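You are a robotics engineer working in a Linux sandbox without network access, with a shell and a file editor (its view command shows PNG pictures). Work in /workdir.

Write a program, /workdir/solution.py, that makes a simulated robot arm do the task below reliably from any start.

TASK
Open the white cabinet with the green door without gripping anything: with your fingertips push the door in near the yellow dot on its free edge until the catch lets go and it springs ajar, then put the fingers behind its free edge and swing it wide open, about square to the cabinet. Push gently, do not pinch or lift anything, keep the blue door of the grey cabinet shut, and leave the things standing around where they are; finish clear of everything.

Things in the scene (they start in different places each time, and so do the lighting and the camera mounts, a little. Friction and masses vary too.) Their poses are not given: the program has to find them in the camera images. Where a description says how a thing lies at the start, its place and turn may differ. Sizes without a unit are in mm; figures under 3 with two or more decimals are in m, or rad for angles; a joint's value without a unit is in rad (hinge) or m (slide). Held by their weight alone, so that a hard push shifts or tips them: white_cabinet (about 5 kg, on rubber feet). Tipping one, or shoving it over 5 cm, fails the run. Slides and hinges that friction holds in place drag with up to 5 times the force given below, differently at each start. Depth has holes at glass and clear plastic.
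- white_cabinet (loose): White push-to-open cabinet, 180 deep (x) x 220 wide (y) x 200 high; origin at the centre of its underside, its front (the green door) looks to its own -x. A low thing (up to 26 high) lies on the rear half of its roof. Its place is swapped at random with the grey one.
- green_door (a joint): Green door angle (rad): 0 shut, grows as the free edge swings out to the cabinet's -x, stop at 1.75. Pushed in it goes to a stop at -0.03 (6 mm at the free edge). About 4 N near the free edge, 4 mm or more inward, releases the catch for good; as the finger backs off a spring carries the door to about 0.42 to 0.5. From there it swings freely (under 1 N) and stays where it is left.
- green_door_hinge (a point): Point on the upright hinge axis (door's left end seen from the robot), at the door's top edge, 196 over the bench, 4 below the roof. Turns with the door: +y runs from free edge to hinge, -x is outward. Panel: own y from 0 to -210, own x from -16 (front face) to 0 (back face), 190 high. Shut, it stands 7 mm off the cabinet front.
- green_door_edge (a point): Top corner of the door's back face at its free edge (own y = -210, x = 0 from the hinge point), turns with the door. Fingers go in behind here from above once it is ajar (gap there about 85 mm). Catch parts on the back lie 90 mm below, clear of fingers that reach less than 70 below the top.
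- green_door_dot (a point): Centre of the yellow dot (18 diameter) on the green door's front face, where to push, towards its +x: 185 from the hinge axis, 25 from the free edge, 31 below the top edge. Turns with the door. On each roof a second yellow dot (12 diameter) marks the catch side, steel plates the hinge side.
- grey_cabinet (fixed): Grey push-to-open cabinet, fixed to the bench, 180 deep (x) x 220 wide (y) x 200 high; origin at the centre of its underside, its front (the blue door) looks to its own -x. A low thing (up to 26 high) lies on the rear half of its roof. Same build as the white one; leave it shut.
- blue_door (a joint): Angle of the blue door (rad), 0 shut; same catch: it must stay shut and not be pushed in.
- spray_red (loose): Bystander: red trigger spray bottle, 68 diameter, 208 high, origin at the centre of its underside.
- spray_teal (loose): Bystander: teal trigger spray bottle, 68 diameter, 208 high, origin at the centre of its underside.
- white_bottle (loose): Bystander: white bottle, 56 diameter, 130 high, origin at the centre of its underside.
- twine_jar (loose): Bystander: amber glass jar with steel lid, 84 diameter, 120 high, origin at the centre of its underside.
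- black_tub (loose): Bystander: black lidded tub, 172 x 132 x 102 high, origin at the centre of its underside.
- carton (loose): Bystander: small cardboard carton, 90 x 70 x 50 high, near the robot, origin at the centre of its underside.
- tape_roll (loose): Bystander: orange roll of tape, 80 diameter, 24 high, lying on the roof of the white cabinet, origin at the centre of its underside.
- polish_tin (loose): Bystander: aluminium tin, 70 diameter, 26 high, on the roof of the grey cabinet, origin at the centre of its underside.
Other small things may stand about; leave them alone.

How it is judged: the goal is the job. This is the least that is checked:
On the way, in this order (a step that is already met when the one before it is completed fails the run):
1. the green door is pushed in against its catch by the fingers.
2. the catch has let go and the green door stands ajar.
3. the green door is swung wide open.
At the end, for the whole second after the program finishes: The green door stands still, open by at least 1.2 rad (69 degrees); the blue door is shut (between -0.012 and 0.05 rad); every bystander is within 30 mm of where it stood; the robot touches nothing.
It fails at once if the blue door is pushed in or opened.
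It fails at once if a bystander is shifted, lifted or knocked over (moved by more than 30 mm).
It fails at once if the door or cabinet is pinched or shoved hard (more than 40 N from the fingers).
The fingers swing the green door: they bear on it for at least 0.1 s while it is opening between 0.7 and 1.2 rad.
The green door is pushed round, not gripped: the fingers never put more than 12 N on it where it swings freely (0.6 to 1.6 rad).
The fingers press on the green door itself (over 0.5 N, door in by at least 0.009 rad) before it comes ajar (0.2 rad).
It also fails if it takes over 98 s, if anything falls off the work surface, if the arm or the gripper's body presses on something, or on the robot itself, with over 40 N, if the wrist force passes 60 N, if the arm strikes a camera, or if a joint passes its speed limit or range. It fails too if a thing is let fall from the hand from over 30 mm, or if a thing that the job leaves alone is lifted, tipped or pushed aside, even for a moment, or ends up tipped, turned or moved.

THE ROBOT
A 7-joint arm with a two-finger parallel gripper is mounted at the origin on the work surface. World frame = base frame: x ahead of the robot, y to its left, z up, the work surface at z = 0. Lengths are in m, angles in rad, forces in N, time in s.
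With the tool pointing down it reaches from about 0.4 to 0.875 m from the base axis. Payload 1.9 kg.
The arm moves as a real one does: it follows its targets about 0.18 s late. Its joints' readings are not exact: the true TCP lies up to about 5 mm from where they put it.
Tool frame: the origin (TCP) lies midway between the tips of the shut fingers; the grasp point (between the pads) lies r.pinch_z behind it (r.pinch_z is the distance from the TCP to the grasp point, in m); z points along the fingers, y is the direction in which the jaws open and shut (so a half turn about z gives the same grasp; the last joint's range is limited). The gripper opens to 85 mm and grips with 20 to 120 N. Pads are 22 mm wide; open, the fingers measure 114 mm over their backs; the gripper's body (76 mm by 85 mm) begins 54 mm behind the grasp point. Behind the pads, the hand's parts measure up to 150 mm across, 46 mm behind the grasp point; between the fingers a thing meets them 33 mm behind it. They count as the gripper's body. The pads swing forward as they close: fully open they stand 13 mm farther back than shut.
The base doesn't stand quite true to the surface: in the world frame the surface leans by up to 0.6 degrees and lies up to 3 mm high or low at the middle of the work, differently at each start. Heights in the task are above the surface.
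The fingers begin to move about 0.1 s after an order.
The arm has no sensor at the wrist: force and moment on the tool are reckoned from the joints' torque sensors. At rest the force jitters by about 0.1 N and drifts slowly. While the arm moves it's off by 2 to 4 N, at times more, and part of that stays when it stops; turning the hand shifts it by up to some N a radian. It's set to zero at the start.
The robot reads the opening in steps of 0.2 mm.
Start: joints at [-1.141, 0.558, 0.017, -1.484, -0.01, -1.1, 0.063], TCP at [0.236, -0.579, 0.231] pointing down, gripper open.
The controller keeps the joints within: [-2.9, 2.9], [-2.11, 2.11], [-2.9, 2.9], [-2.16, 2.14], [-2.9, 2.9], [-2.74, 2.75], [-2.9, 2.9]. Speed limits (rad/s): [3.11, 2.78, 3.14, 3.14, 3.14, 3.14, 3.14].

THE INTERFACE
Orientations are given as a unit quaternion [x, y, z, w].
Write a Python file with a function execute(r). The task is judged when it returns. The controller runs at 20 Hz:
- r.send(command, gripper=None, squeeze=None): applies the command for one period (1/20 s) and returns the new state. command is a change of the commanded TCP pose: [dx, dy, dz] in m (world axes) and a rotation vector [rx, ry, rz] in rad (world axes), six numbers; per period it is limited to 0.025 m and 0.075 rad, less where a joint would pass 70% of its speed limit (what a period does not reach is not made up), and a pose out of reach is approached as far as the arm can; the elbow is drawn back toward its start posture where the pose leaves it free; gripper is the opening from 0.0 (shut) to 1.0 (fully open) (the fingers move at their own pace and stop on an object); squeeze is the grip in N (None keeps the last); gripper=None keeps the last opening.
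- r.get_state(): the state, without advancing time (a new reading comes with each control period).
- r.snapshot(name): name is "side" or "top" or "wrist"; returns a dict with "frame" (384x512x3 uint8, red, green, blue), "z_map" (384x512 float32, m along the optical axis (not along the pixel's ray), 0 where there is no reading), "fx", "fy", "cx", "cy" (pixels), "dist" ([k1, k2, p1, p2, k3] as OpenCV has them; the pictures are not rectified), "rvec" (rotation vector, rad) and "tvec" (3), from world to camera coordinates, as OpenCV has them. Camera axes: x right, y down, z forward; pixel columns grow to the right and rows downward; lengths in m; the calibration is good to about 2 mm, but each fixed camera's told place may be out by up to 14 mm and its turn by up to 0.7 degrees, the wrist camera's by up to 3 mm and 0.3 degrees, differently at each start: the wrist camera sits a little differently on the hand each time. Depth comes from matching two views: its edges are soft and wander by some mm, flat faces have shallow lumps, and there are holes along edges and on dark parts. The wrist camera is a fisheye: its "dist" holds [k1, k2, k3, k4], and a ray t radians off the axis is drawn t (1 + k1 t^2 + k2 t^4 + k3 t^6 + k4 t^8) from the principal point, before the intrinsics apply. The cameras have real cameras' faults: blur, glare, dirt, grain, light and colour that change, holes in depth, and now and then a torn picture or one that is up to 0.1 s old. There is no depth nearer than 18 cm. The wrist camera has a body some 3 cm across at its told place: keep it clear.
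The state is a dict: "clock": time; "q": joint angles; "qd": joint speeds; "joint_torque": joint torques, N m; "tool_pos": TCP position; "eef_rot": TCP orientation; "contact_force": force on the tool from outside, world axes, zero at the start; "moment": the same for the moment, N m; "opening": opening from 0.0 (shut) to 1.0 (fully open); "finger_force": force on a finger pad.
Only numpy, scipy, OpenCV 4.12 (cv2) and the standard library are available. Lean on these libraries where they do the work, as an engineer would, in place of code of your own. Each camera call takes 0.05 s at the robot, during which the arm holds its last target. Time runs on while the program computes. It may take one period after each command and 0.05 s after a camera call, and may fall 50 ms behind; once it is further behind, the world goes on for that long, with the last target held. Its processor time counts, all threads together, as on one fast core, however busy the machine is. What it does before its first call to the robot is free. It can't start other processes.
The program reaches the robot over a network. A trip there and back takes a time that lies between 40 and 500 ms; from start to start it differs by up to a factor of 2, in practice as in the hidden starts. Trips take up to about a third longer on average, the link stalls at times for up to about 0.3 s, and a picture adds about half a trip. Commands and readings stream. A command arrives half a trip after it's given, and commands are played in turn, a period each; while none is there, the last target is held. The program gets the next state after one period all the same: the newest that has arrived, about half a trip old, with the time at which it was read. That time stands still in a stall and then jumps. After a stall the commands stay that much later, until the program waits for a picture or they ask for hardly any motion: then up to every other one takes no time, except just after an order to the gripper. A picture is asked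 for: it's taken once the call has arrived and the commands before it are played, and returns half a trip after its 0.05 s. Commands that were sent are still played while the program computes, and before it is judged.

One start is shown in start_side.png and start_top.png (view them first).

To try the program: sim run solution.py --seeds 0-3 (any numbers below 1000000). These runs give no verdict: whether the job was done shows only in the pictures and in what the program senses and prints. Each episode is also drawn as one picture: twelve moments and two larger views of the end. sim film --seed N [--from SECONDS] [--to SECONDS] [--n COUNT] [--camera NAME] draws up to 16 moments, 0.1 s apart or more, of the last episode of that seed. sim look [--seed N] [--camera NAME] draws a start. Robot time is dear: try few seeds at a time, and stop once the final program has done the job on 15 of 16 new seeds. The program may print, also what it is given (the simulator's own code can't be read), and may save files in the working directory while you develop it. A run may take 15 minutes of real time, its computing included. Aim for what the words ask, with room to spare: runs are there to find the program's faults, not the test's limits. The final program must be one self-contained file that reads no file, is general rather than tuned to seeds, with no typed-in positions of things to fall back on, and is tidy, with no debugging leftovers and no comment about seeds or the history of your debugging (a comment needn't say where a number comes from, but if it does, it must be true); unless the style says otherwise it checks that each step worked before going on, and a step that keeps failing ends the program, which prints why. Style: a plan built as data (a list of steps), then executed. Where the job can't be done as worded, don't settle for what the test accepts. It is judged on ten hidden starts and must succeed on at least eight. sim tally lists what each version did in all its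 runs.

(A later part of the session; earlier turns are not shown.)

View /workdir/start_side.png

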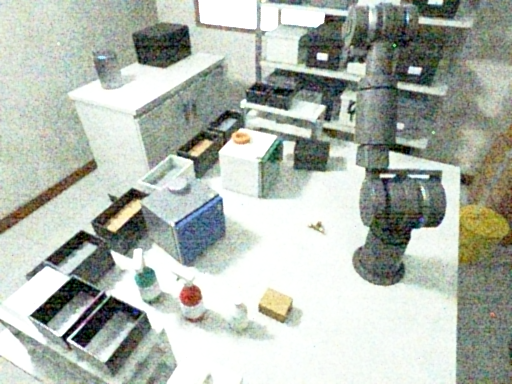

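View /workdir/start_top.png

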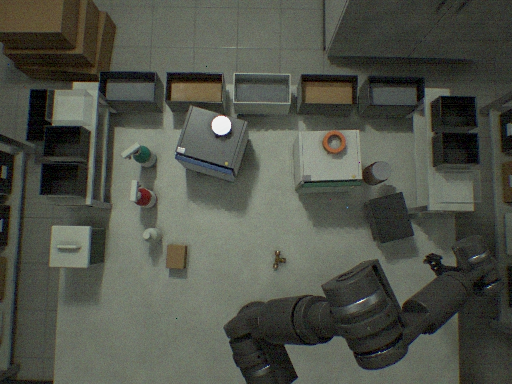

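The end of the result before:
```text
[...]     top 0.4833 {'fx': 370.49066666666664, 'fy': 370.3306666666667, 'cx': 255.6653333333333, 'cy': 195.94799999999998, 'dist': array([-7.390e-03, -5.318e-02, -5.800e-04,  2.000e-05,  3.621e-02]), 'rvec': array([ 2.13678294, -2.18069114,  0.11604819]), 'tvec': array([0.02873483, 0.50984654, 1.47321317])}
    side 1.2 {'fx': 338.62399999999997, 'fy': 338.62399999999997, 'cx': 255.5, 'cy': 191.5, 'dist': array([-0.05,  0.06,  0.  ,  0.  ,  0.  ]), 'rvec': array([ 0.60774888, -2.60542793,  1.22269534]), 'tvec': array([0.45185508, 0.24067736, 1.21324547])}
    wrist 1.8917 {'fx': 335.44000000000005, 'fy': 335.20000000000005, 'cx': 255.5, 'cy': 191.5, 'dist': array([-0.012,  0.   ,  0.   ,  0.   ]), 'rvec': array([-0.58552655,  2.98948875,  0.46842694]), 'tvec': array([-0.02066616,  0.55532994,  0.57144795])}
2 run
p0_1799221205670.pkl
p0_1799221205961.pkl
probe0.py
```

```bash
cd /workdir; cat > dev/a0.py <<'E'
import pickle,glob,numpy as np,cv2
from scipy.spatial.transform import Rotation as R
np.set_printoptions(precision=4,suppress=True)
ims=[]
for f in sorted(glob.glob('dev/p0_*.pkl')):
    d=pickle.load(open(f,'rb')); s=d['s']
    Rt=R.from_quat(s['eef_rot']).as_matrix(); print(Rt)
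    for n in ['top','side','wrist']:
        c=d[n]; Rc=R.from_rotvec(c['rvec']).as_matrix(); p=-Rc.T@c['tvec']; print(n,p)
    print(Rt.T@(p-s['tool_pos'])); print(Rt.T@Rc.T)
    c=d['top']; Rc=R.from_rotvec(c['rvec']).as_matrix()
    K=np.array([[c['fx'],0,c['cx']],[0,c['fy'],c['cy']],[0,0,1]])
    u,v=np.meshgrid(np.arange(512.),np.arange(384.))
    n=cv2.undistortPoints(np.stack([u,v],-1).reshape(-1,1,2),K,c['dist']).reshape(384,512,2)
    P=(np.dstack([n,np.ones((384,512))])*c['z_map'][...,None]-c['tvec'])@Rc
    h=cv2.applyColorMap(np.clip((P[...,2]+.03)/.3*255,0,255).astype('u1'),cv2.COLORMAP_TURBO); h[c['z_map']==0]=0
    ims.append(np.hstack([c['frame'][...,::-1],h]))
cv2.imwrite('m.png',cv2.resize(np.vstack(ims),None,fx=1.6,fy=1.6))
E
python3 dev/a0.py
```

View /workdir/m.png

```text
[[ 0.3772 -0.9261 -0.0006]
 [-0.9261 -0.3772  0.0015]
 [-0.0016 -0.     -1.    ]]
top [0.3382 0.0091 1.5221]
side [0.0521 0.8977 0.962 ]
wrist [ 0.2462 -0.6593  0.3742]
[ 0.0786  0.0207 -0.1439]
[[ 0.     -0.9526 -0.3043]
 [ 1.      0.      0.    ]
 [-0.     -0.3043  0.9526]]
[[ 0.3772 -0.9261 -0.0006]
 [-0.9261 -0.3772  0.0015]
 [-0.0016 -0.     -1.    ]]
top [ 0.3532 -0.0137  1.5087]
side [0.0445 0.8784 0.9512]
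wrist [ 0.2462 -0.6592  0.3752]
[ 0.0785  0.0207 -0.1449]
[[ 0.    -0.953 -0.303]
 [ 1.     0.    -0.   ]
 [ 0.    -0.303  0.953]]
```

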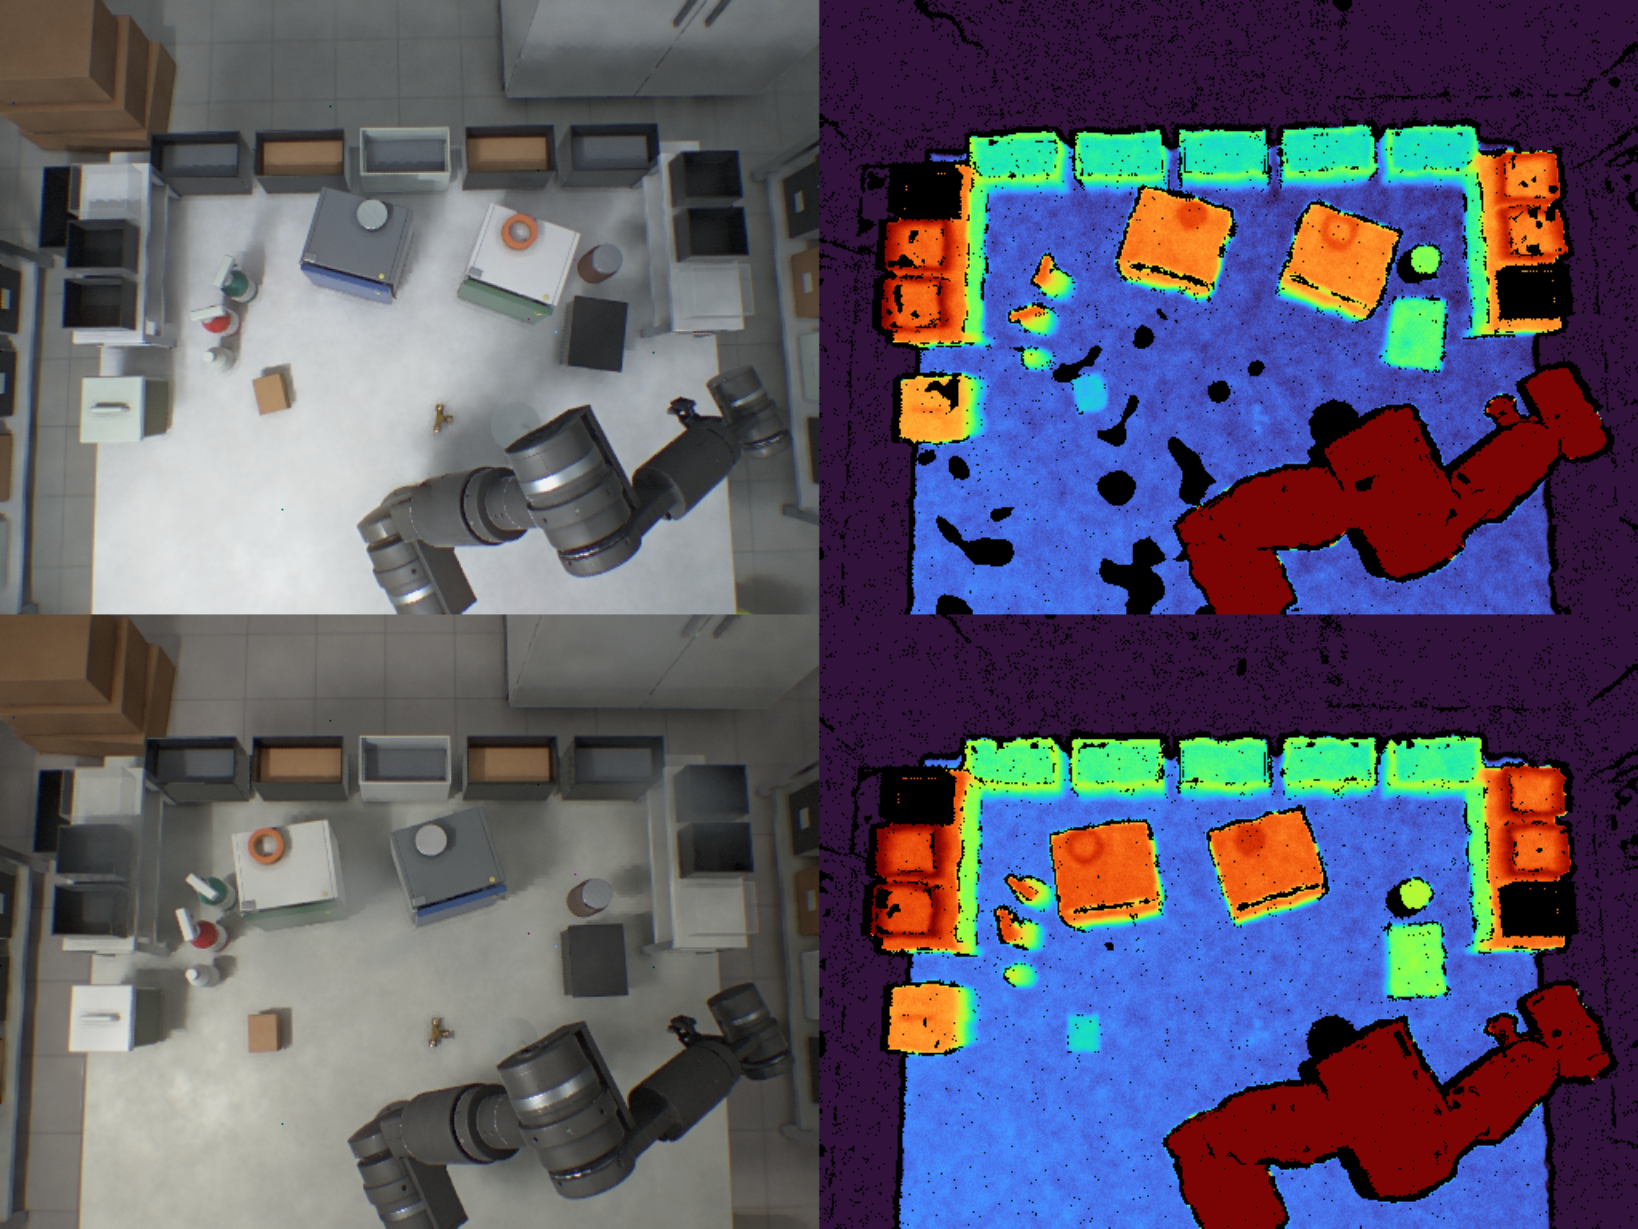

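```bash
cd /workdir; cat > dev/probe1.py <<'E'
import pickle, time, numpy as np, cv2
from scipy.spatial.transform import Rotation as R
def cloud(c):
    Rc=R.from_rotvec(c['rvec']).as_matrix()
    K=np.array([[c['fx'],0,c['cx']],[0,c['fy'],c['cy']],[0,0,1]])
    u,v=np.meshgrid(np.arange(512.),np.arange(384.))
    n=cv2.undistortPoints(np.stack([u,v],-1).reshape(-1,1,2),K,c['dist']).reshape(384,512,2)
    return (np.dstack([n,np.ones((384,512))])*c['z_map'][...,None]-c['tvec'])@Rc
def coarse(c):
    P=cloud(c); ok=c['z_map']>0
    b=ok&(abs(P[...,2])<.04)&(P[...,0]>.3)&(P[...,0]<.9)&(abs(P[...,1])<.5)
    h=P[...,2]-np.median(P[b][:,2])
    m=(ok&(h>.175)&(h<.245)).astype('u1')
    m=cv2.morphologyEx(m,cv2.MORPH_CLOSE,np.ones((3,3)));m=cv2.morphologyEx(m,cv2.MORPH_OPEN,cv2.getStructuringElement(2,(11,11)))
    n,l=cv2.connectedComponents(m); out=[]
    for i in range(1,n):
        k=(l==i)&ok&(h>.17)
        if k.sum()<500: continue
        (x,y),(a,b_),t=cv2.minAreaRect(P[k][:,:2].astype('f4'))
        if .165<min(a,b_) and max(a,b_)<.26 and abs(y)<.45: out.append((np.median(c['frame'][k]),x,y,np.radians((t+45)%90-45),a,b_))
    return sorted(out)[::-1]
def ori(yaw,tilt): return R.from_euler('z',yaw)*R.from_euler('y',-tilt)*R.from_euler('x',np.pi)
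def execute(r):
    log=[];shots=[]
    s=r.get_state(); st={'p':s['tool_pos'].copy(),'R':R.from_quat(s['eef_rot'])}
    def send(dp,dr,g=None):
        s=r.send(np.r_[dp,dr],gripper=g); st['p']=st['p']+dp; st['R']=R.from_rotvec(dr)*st['R']; log.append((s,st['p'].copy(),st['R'].as_quat())); return s
    def hold(n,g=None):
        for _ in range(n): s=send(np.zeros(3),np.zeros(3),g)
        return s
    def move(p,Ro,v=.25,w=.8):
        dp=p-st['p'];dr=(Ro*st['R'].inv()).as_rotvec()
        n=int(max(np.linalg.norm(dp)/v,np.linalg.norm(dr)/w,.3)*1.5*20)
        f=np.diff((1-np.cos(np.linspace(0,np.pi,n+1)))/2)
        for a in f: send(dp*a,dr*a)
    def shot(n):
        c=r.snapshot(n); c['name']=n;c['s']=r.get_state(); shots.append(c); return c
    cs=coarse(shot('top')); print(cs)
    _,x,y,yaw,_,_=cs[0]
    W=lambda a,b,z: np.array([x+a*np.cos(yaw)-b*np.sin(yaw),y+a*np.sin(yaw)+b*np.cos(yaw),z])
    hold(1,0.)
    move(st['p']+[0,0,.12],st['R'])
    for p,t in [(W(-.16,0,.33),.45),(W(-.13,-.02,.30),.75),(W(-.15,-.08,.27),.45),(W(-.2,0,.36),0.)]:
        move(p,ori(yaw,t)); hold(8); c=shot('wrist'); s=hold(4)
        print(s['clock'],s['tool_pos']-st['p'],(R.from_quat(s['eef_rot'])*st['R'].inv()).as_rotvec(),s['q'].round(2))
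    move(W(-.25,.1,.33),ori(yaw-1.2,0)); hold(8); shot('wrist'); s=hold(4)
    print(s['clock'],s['tool_pos']-st['p'],s['q'].round(2))
    pickle.dump(dict(log=log,shots=shots,cs=cs),open('/workdir/dev/p1_%d.pkl'%int(time.time()*1000),'wb'))
E
cat > /tmp/t.py <<'E'
import sys,glob,pickle; sys.path.insert(0,'dev')
from probe1 import *
for f in glob.glob('dev/p0_*'): print(coarse(pickle.load(open(f,'rb'))['top']))
E
python3 /tmp/t.py && sim run dev/probe1.py --seeds 0-1
```

```text
[(np.float64(187.0), 0.6286734938621521, -0.24702206254005432, np.float64(-0.3794491894853074), 0.22385935485363007, 0.1797036975622177), (np.float64(107.0), 0.6818296313285828, 0.13519544899463654, np.float64(-0.254893544776465), 0.2277311235666275, 0.1763390749692917)]
[(np.float64(175.0), 0.6441277265548706, 0.2707212567329407, np.float64(0.14809237946209694), 0.20357656478881836, 0.22262665629386902), (np.float64(92.0), 0.6692585349082947, -0.09681838750839233, np.float64(0.2611979794459823), 0.18075519800186157, 0.2223598062992096)]
seed 0: ran (19.21 s)
  peaks (forces smoothed over 0.04 s; joint_speed as a share of its limit): {'wrist_N': 1.25, 'joint_speed': 0.66}
  printed:
    [(np.float64(175.0), 0.6441277265548706, 0.2707212567329407, np.float64(0.14809237946209694), 0.20357656478881836, 0.22262665629386902), (np.float64(92.0), 0.6692585349082947, -0.09681838750839233, np.float64(0.2611979794459823), 0.18075519800186157, 0.2223598062992096)]
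    7.7583 [ 0.00031832 -0.00046736  0.00111574] [-0.00086782 -0.00260956  0.00073031] [ 0.52  0.1   0.15 -2.01 -0.38 -0.67  0.77]
    9.675 [-0.00484414  0.00208982  0.00372397] [-0.00455391  0.05516857 -0.00412415] [ 1.16  0.29 -0.62 -2.14 -0.78 -0.18  1.21]
    11.6167 [-0.00544926  0.00346584  0.00324512] [-0.00602774  0.05434948 -0.00258822] [ 0.59  0.2  -0.14 -2.02 -0.17 -0.54  0.44]
    13.775 [-0.00512827  0.00226038  0.00372032] [-0.0082307   0.05330204 -0.00502484] [ 0.57  0.28 -0.01 -1.56  0.03 -1.35  0.41]
    17.4083 [-0.00567999  0.0030228   0.00278924] [ 0.85  0.28 -0.12 -1.64  0.09 -1.21  1.76]
seed 1: ran (16.74 s, 0.05 s of it while the program computed)
  peaks (forces smoothed over 0.04 s; joint_speed as a share of its limit): {'wrist_N': 1.24, 'joint_speed': 0.54}
  printed:
    [(np.float64(187.0), 0.6286734938621521, -0.24702206254005432, np.float64(-0.3794491894853074), 0.22385935485363007, 0.1797036975622177), (np.float64(107.0), 0.6818296313285828, 0.13519544899463654, np.float64(-0.254893544776465), 0.2277311235666275, 0.1763390749692917)]
    5.4 [-0.00066645 -0.00028174  0.00025745] [-5.12249835e-04 -9.68354457e-05 -7.86624156e-04] [-0.36  0.04  0.09 -2.05 -0.08 -0.61  0.16]
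    7.3333 [-0.00021055  0.00093118  0.00135249] [0.00407887 0.00824372 0.00085181] [ 0.03  0.16 -0.39 -2.15  0.26 -0.11 -0.2 ]
    9.2333 [-0.00058989  0.00111259  0.00151209] [ 4.85304046e-03  7.38747975e-03 -3.04264670e-05] [-0.22  0.23 -0.31 -1.98  0.26 -0.52 -0.33]
    11.4167 [5.15503780e-05 8.25910531e-04 1.83067415e-03] [ 0.00410036  0.00696167 -0.00047384] [-0.12  0.24 -0.23 -1.63  0.06 -1.28  0.02]
    14.9667 [-0.00043047  0.00167702  0.0015317 ] [ 0.12  0.18 -0.22 -1.78  0.05 -1.18  1.46]
seed 0 drawn, picture: /workdir/pics/film_4_0.png
seed 1 drawn, picture: /workdir/pics/film_4_1.png
2 run
```

```bash
cd /workdir; cat > dev/a1.py <<'E'
import pickle,glob,numpy as np,cv2,sys
from scipy.spatial.transform import Rotation as R
np.set_printoptions(precision=4,suppress=True)
def wc(c):
    Rc=R.from_rotvec(c['rvec']).as_matrix()
    K=np.array([[c['fx'],0,c['cx']],[0,c['fy'],c['cy']],[0,0,1]])
    u,v=np.meshgrid(np.arange(512.),np.arange(384.))
    n=cv2.fisheye.undistortPoints(np.stack([u,v],-1).reshape(-1,1,2),K,c['dist']).reshape(384,512,2)
    return (np.dstack([n,np.ones((384,512))])*c['z_map'][...,None]-c['tvec'])@Rc
if __name__=='__main__':
  for j,f in enumerate(sorted(glob.glob('dev/p1_*.pkl'))):
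    d=pickle.load(open(f,'rb')); ims=[]
    for c in d['shots'][1:]:
        P=wc(c)
        h=cv2.applyColorMap(np.clip((P[...,2]+.03)/.3*255,0,255).astype('u1'),cv2.COLORMAP_TURBO); h[c['z_map']==0]=0
        ims.append(np.vstack([c['frame'][...,::-1],h]))
    cv2.imwrite(f'm{j}.png',np.hstack(ims[:4]))
E
python3 dev/a1.py
```

View /workdir/m0.png

View /workdir/m1.png

View /workdir/pics/film_4_0.png

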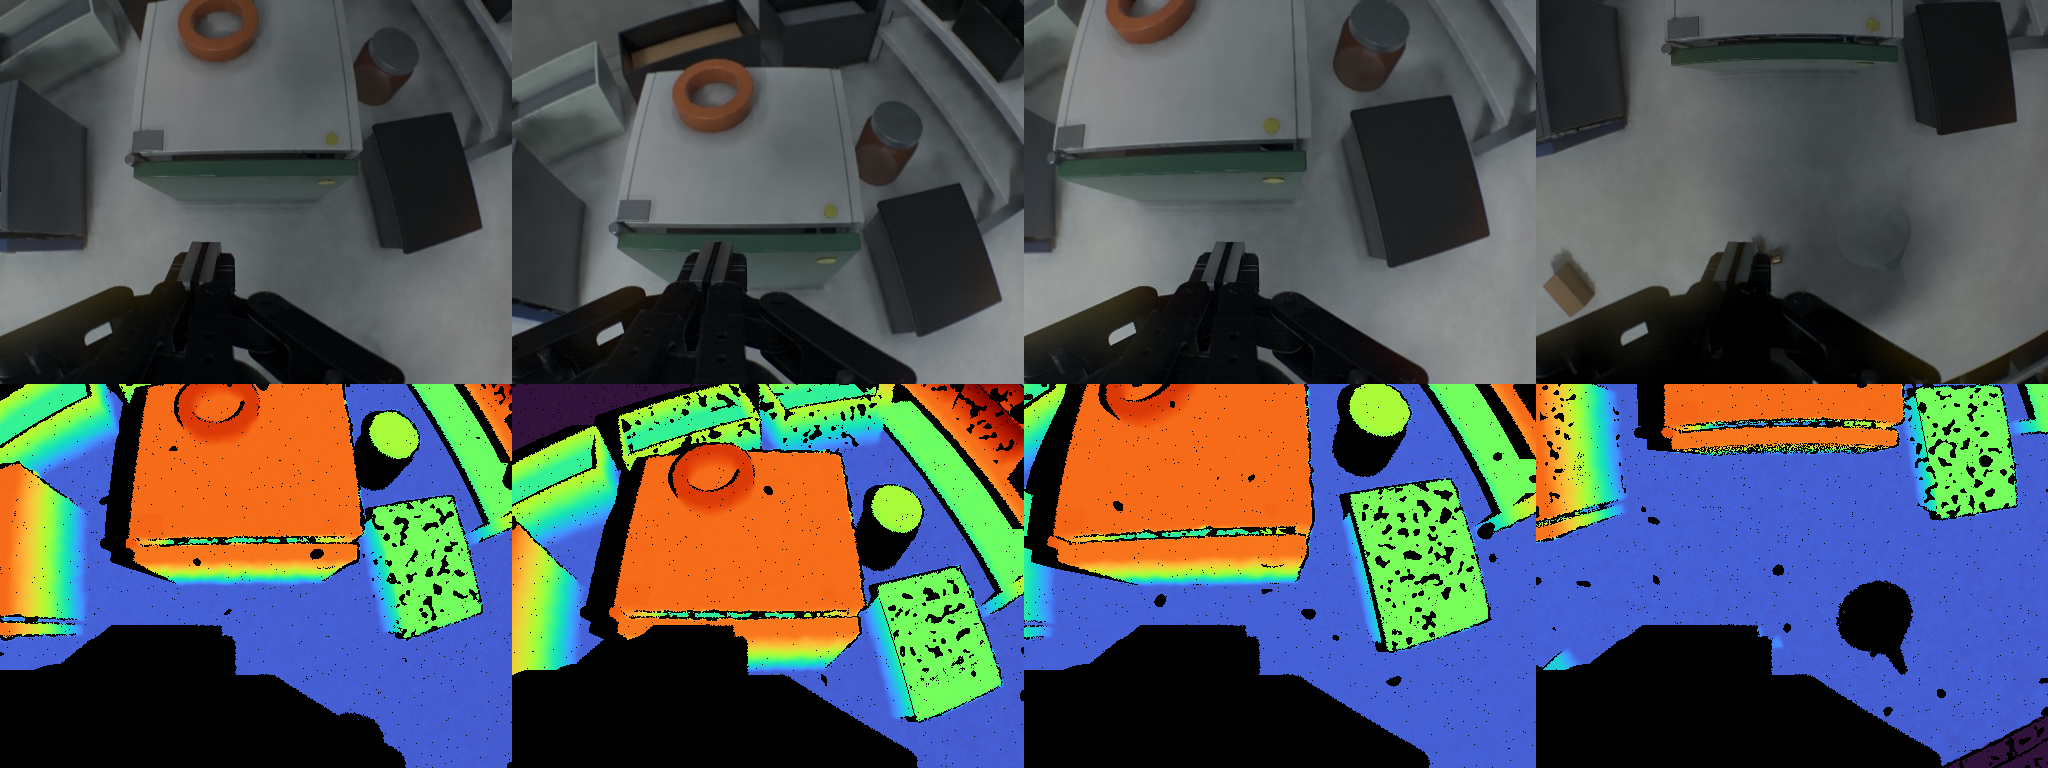

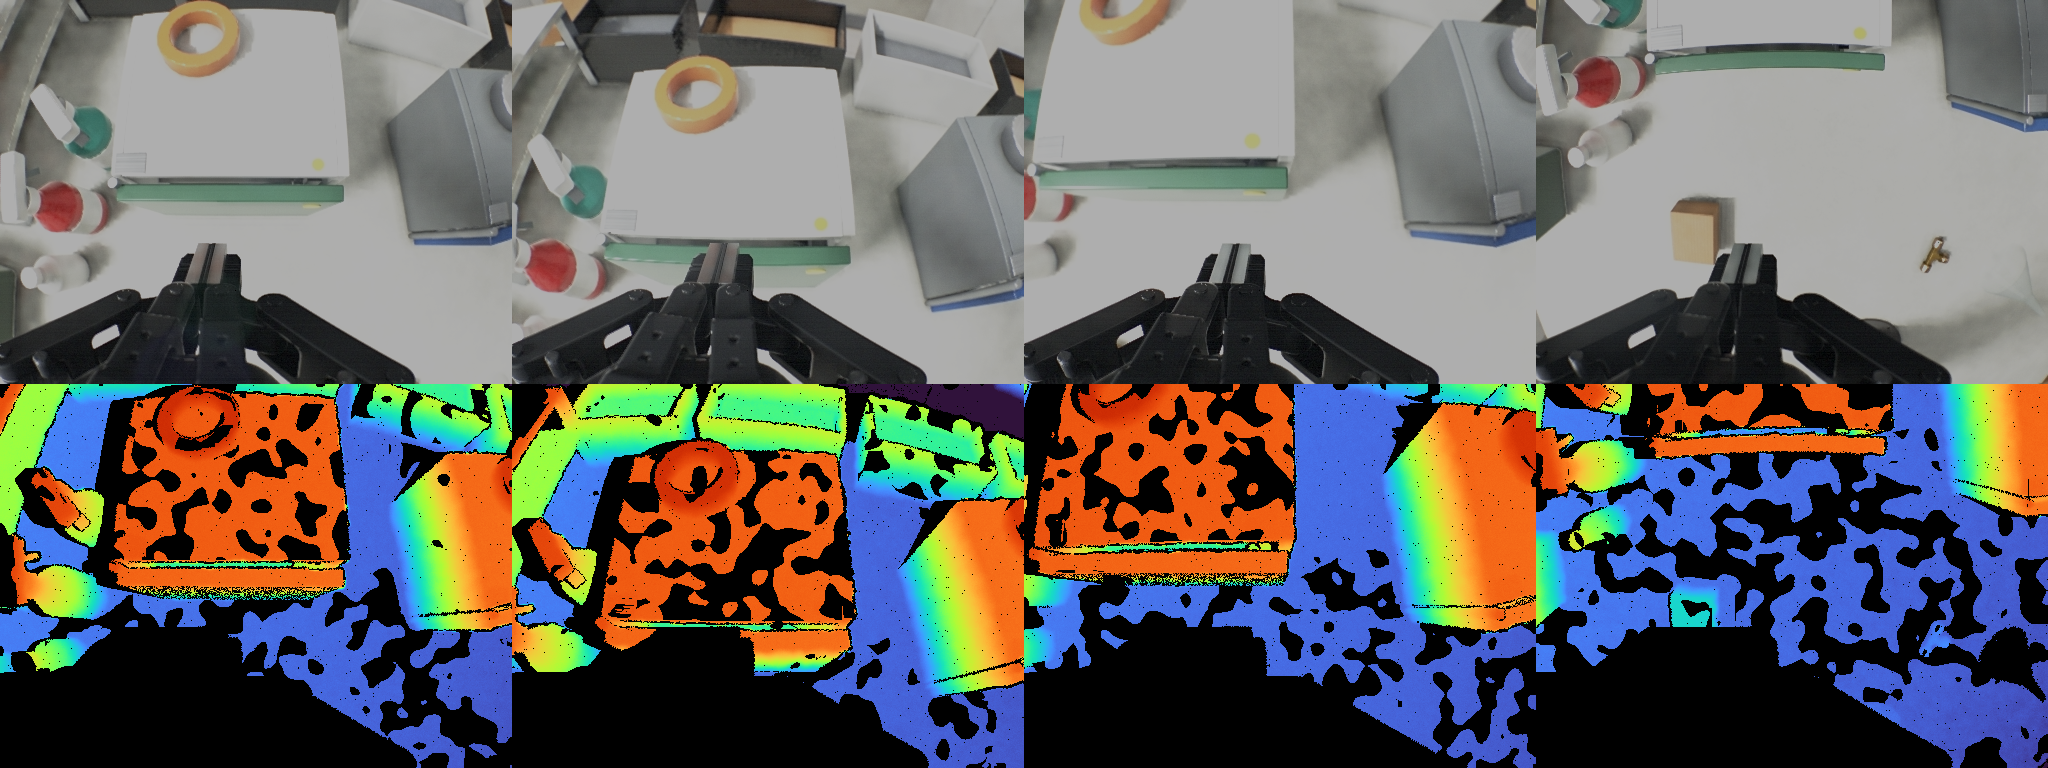

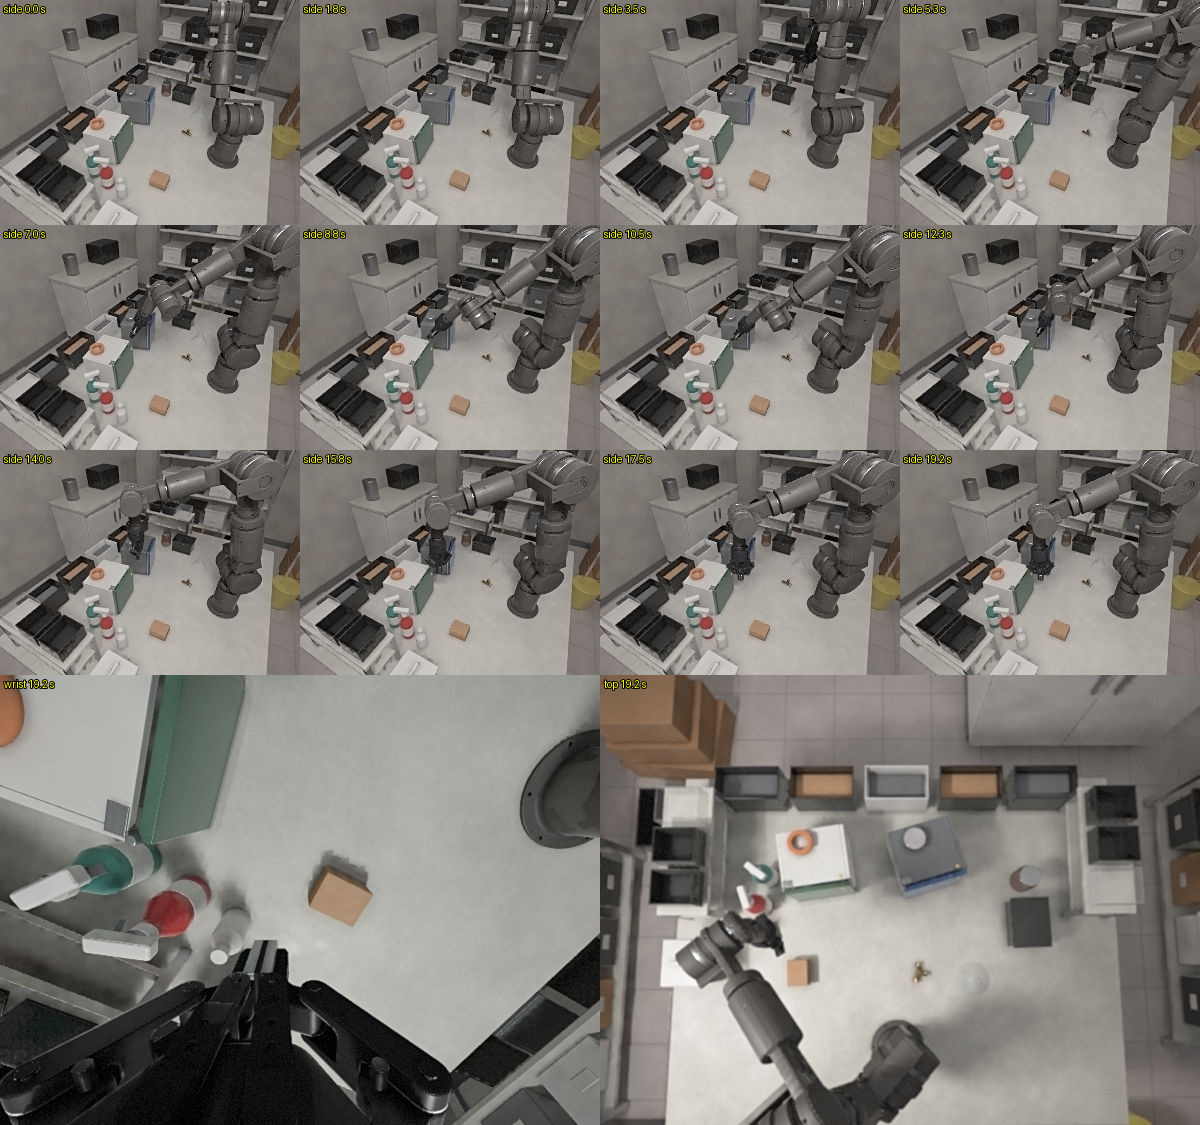

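```bash
cd /workdir; cat > dev/kin.py <<'E'
import pickle,glob,numpy as np
from scipy.spatial.transform import Rotation as R
from scipy.optimize import least_squares
np.set_printoptions(precision=4,suppress=True,linewidth=150)
def fk(x,Q):
    W=x[:21].reshape(7,3); W=W/np.linalg.norm(W,axis=1)[:,None]; A=x[21:42].reshape(7,3)
    Q=np.atleast_2d(Q)
    p=np.tile(x[42:45],(len(Q),1)); Ro=R.from_rotvec(np.tile(x[45:48],(len(Q),1)))
    for i in range(6,-1,-1):
        r=R.from_rotvec(Q[:,i:i+1]*W[i]); p=r.apply(p-A[i])+A[i]; Ro=r*Ro
    return p,Ro
if __name__=='__main__':
    L=[l[0] for f in glob.glob('dev/p1_*.pkl') for l in pickle.load(open(f,'rb'))['log']][::2]
    Q=np.array([s['q'] for s in L]);P=np.array([s['tool_pos'] for s in L]);O=R.from_quat([s['eef_rot'] for s in L])
    best=None
    import itertools
    for s4,s6,s7 in itertools.product([1,-1],repeat=3):
        W=np.array([[0,0,1],[0,1,0],[0,0,1],[0,s4,0],[0,0,1],[0,s6,0],[0,0,s7]],float)
        A=np.array([[0,0,z] for z in [0,.3,.3,.7,.7,1.1,1.1]])
        x0=np.r_[W.ravel(),A.ravel(),0,0,1.4,0,0,3.1]
        def res(x):
            p,Ro=fk(x,Q); return np.r_[(p-P).ravel(),(Ro*O.inv()).as_rotvec().ravel()*.3,(x-x0)*1e-4]
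        o=least_squares(res,x0,max_nfev=40); print(s4,s6,s7,o.cost)
        if best is None or o.cost<best.cost: best=o
    x=best.x; print(x[:21].reshape(7,3),x[21:42].reshape(7,3),x[42:],np.abs(best.fun).max()); np.save('dev/kin.npy',x)
E
python3 dev/kin.py
cat > dev/a2.py <<'E'
import sys,glob,pickle; sys.path.insert(0,'dev')
from probe1 import *
ims=[]
for f in sorted(glob.glob('dev/p0_*')):
    c=pickle.load(open(f,'rb'))['top']; P=cloud(c); ok=c['z_map']>0
    _,x,y,yaw,_,_=coarse(c)[0]
    im=np.zeros((600,800,3),'u1')
    px=lambda p:(np.round(400-p[...,1]*600).astype(int),np.round(600-p[...,0]*600).astype(int))
    b=ok&(abs(P[...,2])<.04); h=P[...,2]-np.median(P[b][:,2])
    for p,z in sorted(zip(P[ok&(h>.02)&(h<.3)],h[ok&(h>.02)&(h<.3)]),key=lambda t:t[1]):
        cv2.circle(im,tuple(map(int,px(p))),2,(255-int(z*800),int(z*800),100),-1)
    H=np.array([x,y])+np.array([[np.cos(yaw),-np.sin(yaw)],[np.sin(yaw),np.cos(yaw)]])@[-.095,.105]
    for a in [0,.45,1.2,1.57,1.75]:
        E=H+.21*np.array([np.sin(yaw-a),-np.cos(yaw-a)]); cv2.line(im,tuple(map(int,px(H))),tuple(map(int,px(E))),(0,0,255),1)
    ims.append(im)
cv2.imwrite('m.png',np.hstack(ims))
E
python3 dev/a2.py
```

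View /workdir/m.png

```text
1 1 1 0.1462283377822576
1 1 -1 2.2935782819852355e-07
1 -1 1 0.12006500350420866
1 -1 -1 0.1678492526128762
-1 1 1 0.00019176176584692086
-1 1 -1 4.737719818559585e-08
-1 -1 1 2.653304019313155e-10
-1 -1 -1 6.704707027016042e-09
[[-0. -0.  1.]
 [ 0.  1. -0.]
 [-0.  0.  1.]
 [-0. -1.  0.]
 [-0.  0.  1.]
 [-0. -1.  0.]
 [-0.  0.  1.]] [[ 0.     -0.     -0.    ]
 [ 0.     -0.      0.3014]
 [-0.      0.09    0.3   ]
 [ 0.      0.      0.8112]
 [-0.      0.0202  0.7   ]
 [-0.     -0.      1.2069]
 [-0.     -0.0338  1.1   ]] [-0.     -0.0338  1.5293 -0.      0.      3.1416] 1.293499727180716e-05
```

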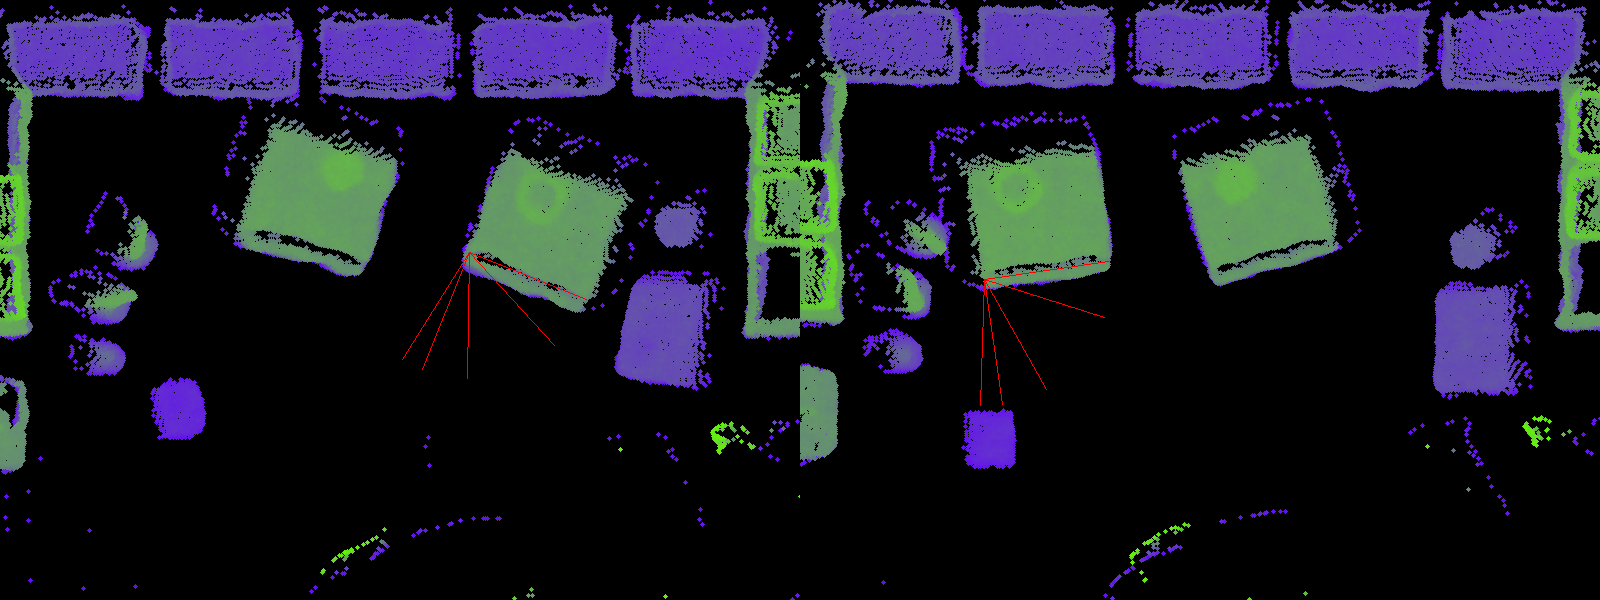

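```bash
cd /workdir; rm pics/look_*; for s in $(seq 100 147); do sim look --seed $s --camera top | awk '{print $2}' | xargs -I{} cp {} dev/look_$s.png; done; rm pics/look_*; python3 -c "
import cv2,numpy as np
im=[]
for i in range(100,148):
    a=cv2.imread(f'dev/look_{i}.png')[90:310,100:430].copy(); cv2.putText(a,str(i),(3,215),0,.5,(0,0,255)); im.append(a)
for k in range(2):
  cv2.imwrite(f'm{k}.png',np.vstack([np.hstack(im[k*24+j*6:k*24+j*6+6]) for j in range(4)]))
"
```

View /workdir/m0.png

View /workdir/m1.png

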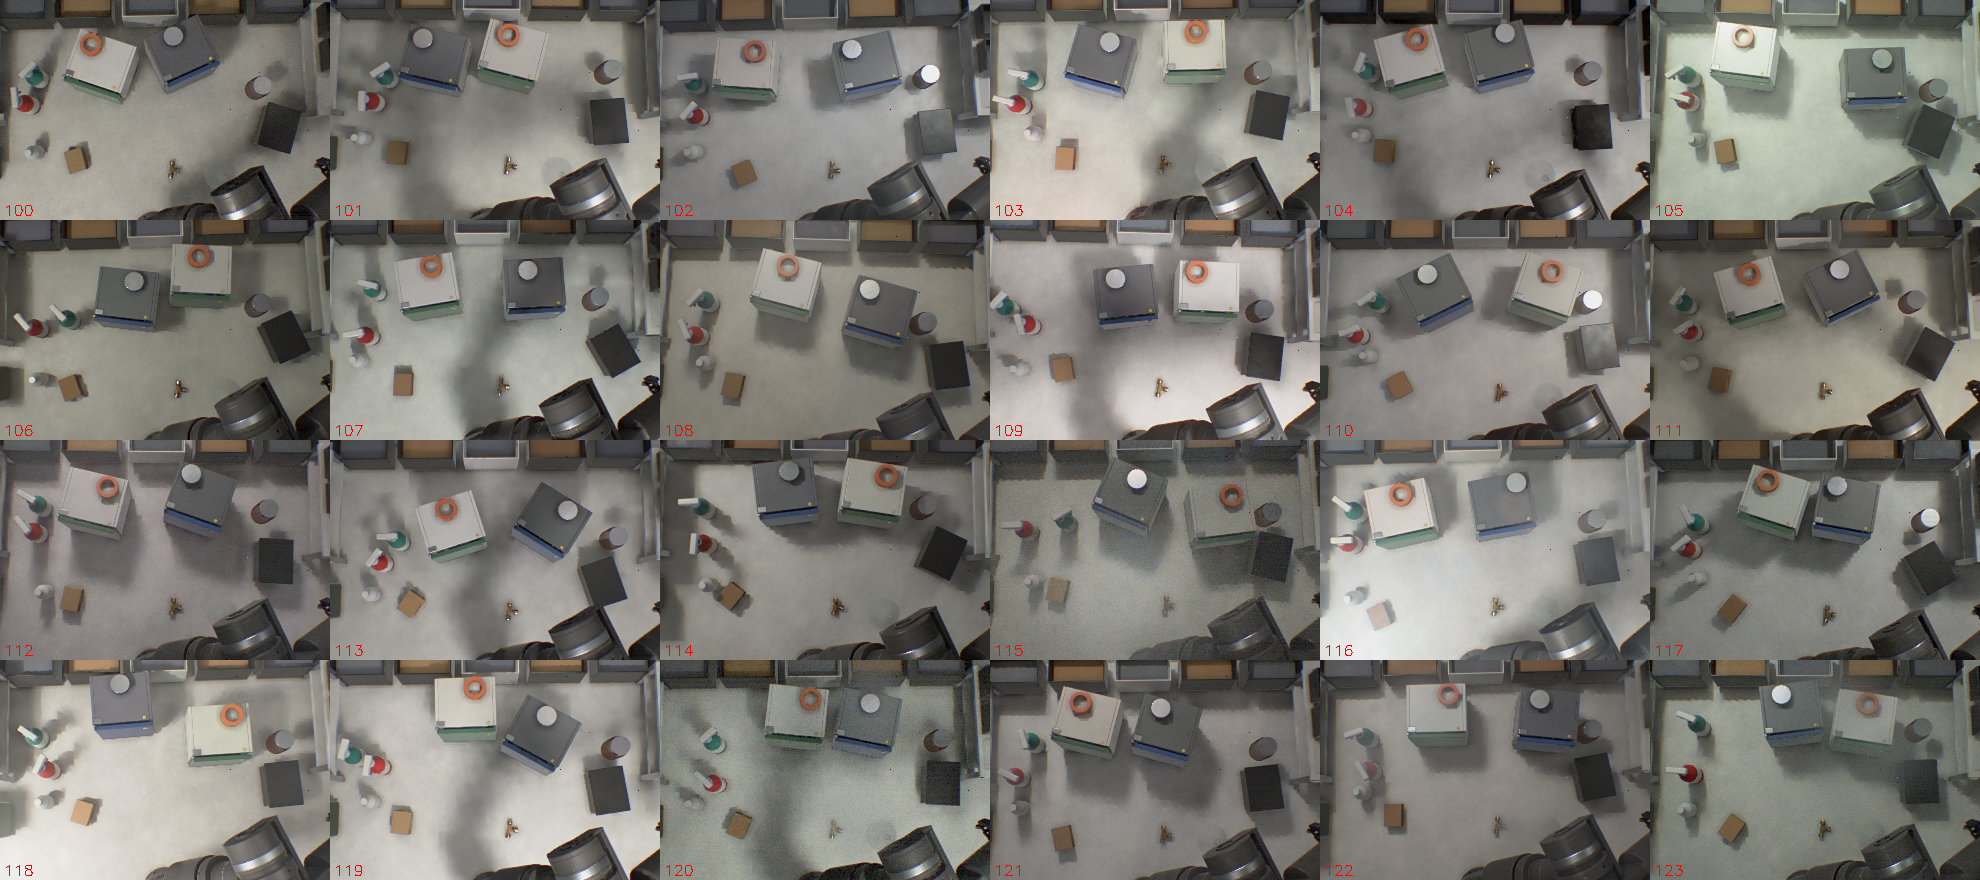

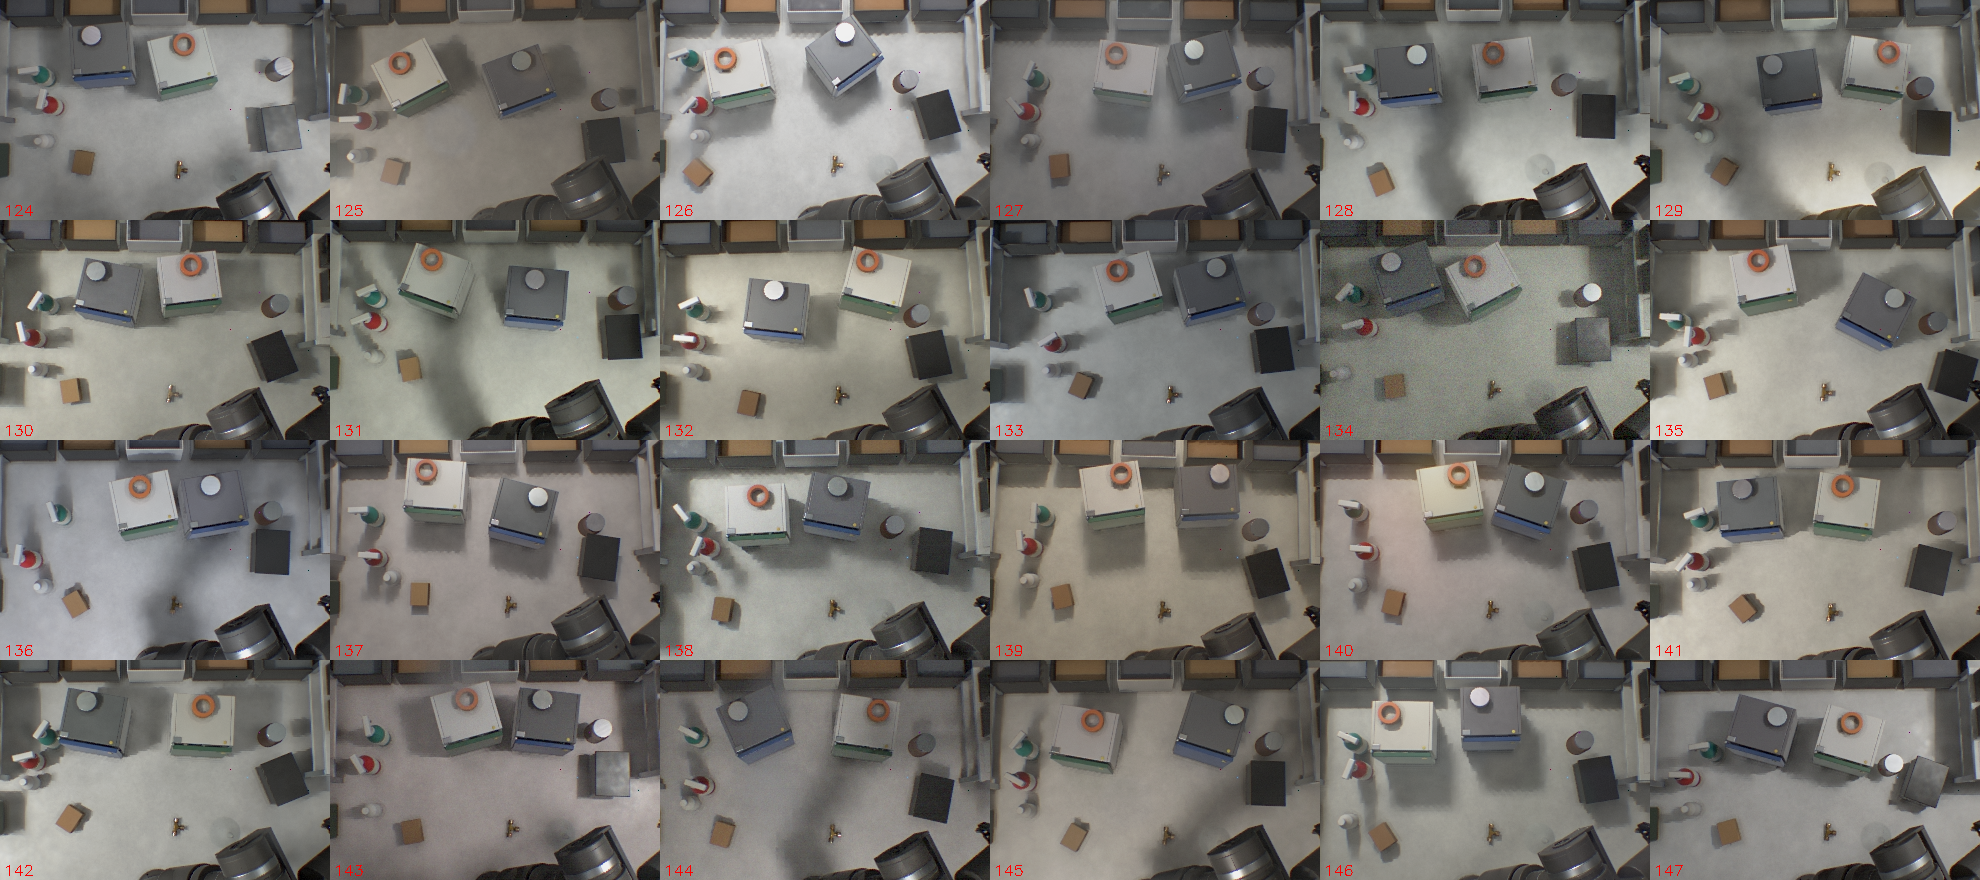

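```bash
cd /workdir; cat > dev/a3.py <<'E'
import sys,glob,pickle; sys.path.insert(0,'dev')
from a1 import *
rows=[]
for f in sorted(glob.glob('dev/p1_*')):
    d=pickle.load(open(f,'rb')); _,x,y,yaw,_,_=d['cs'][0]; ims=[]
    for c in [d['shots'][i] for i in (1,3,4)]:
        P=wc(c); ok=c['z_map']>0
        L=(P-[x,y,0])@R.from_euler('z',yaw).as_matrix()
        I=cv2.GaussianBlur(c['frame'].astype('f4'),(0,0),1)
        g=(I[...,1]-np.maximum(I[...,0],I[...,2]))/(I[...,1]+10)
        roof=ok&(abs(L[...,0]+.04)<.03)&(abs(L[...,1])<.08)
        bench=ok&(abs(L[...,2])<.015)
        k=ok&(g>.1)&(abs(L[...,0]+.1)<.05)&(abs(L[...,1])<.14)
        top=k&(L[...,2]>.185)
        print('roof',np.median(L[roof][:,2]),'bench',np.median(L[bench][:,2]),'top',np.median(L[top][:,2]),np.percentile(g[top],[10,50,90]),np.median(I[top],0),np.median(I[roof],0))
        im=np.zeros((480,660,3),'u1')
        for p,col,kk in zip(L[ok],c['frame'][ok],k[ok]):
            if p[2]>.19 and p[2]<.21: cv2.circle(im,(int(330-p[1]*2200),int(-p[0]*2200-100)),1,tuple(map(int,col[::-1])),-1)
            if abs(p[1])<.1 and -.14<p[0]<-.07 and .1<p[2]<.21: cv2.circle(im,(int(330+(p[0]+.1)*4400),int(260+(.2-p[2])*2200)),0,(0,255,0) if kk else (0,0,255),-1)
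        ims.append(im)
    rows.append(np.hstack(ims))
cv2.imwrite('m.png',np.vstack(rows))
E
python3 dev/a3.py
```

View /workdir/m.png

```text
roof 0.203548307958195 bench 0.00257283315353031 top 0.19948178062426677 [0.1087 0.1213 0.1438] [36.0718 55.5994 47.8001] [103.32   108.7033 111.1897]
roof 0.2040860400413588 bench 0.0033507166382143656 top 0.20002847552922332 [0.1126 0.1257 0.1435] [40.2493 61.8827 52.8945] [118.833  124.4059 127.4174]
roof 0.20353805952541082 bench 0.002704892288831008 top 0.19931000438964752 [0.1093 0.1241 0.1533] [29.4428 45.7169 38.9833] [86.1895 91.3787 93.6211]
roof 0.2097124992958628 bench 0.006177490114331826 top 0.20486275106660812 [0.1234 0.1449 0.1514] [ 95.5719 131.7469 111.2306] [174. 174. 174.]
roof 0.21066923274435584 bench 0.007688494742363468 top 0.20544280939130238 [0.1078 0.1334 0.1545] [106.205  140.7832 120.3667] [174. 174. 174.]
roof 0.21006192945216481 bench 0.0067249896932010675 top 0.2055053474089113 [0.1264 0.1532 0.1625] [ 87.7023 120.5449 100.2793] [174. 174. 174.]
```

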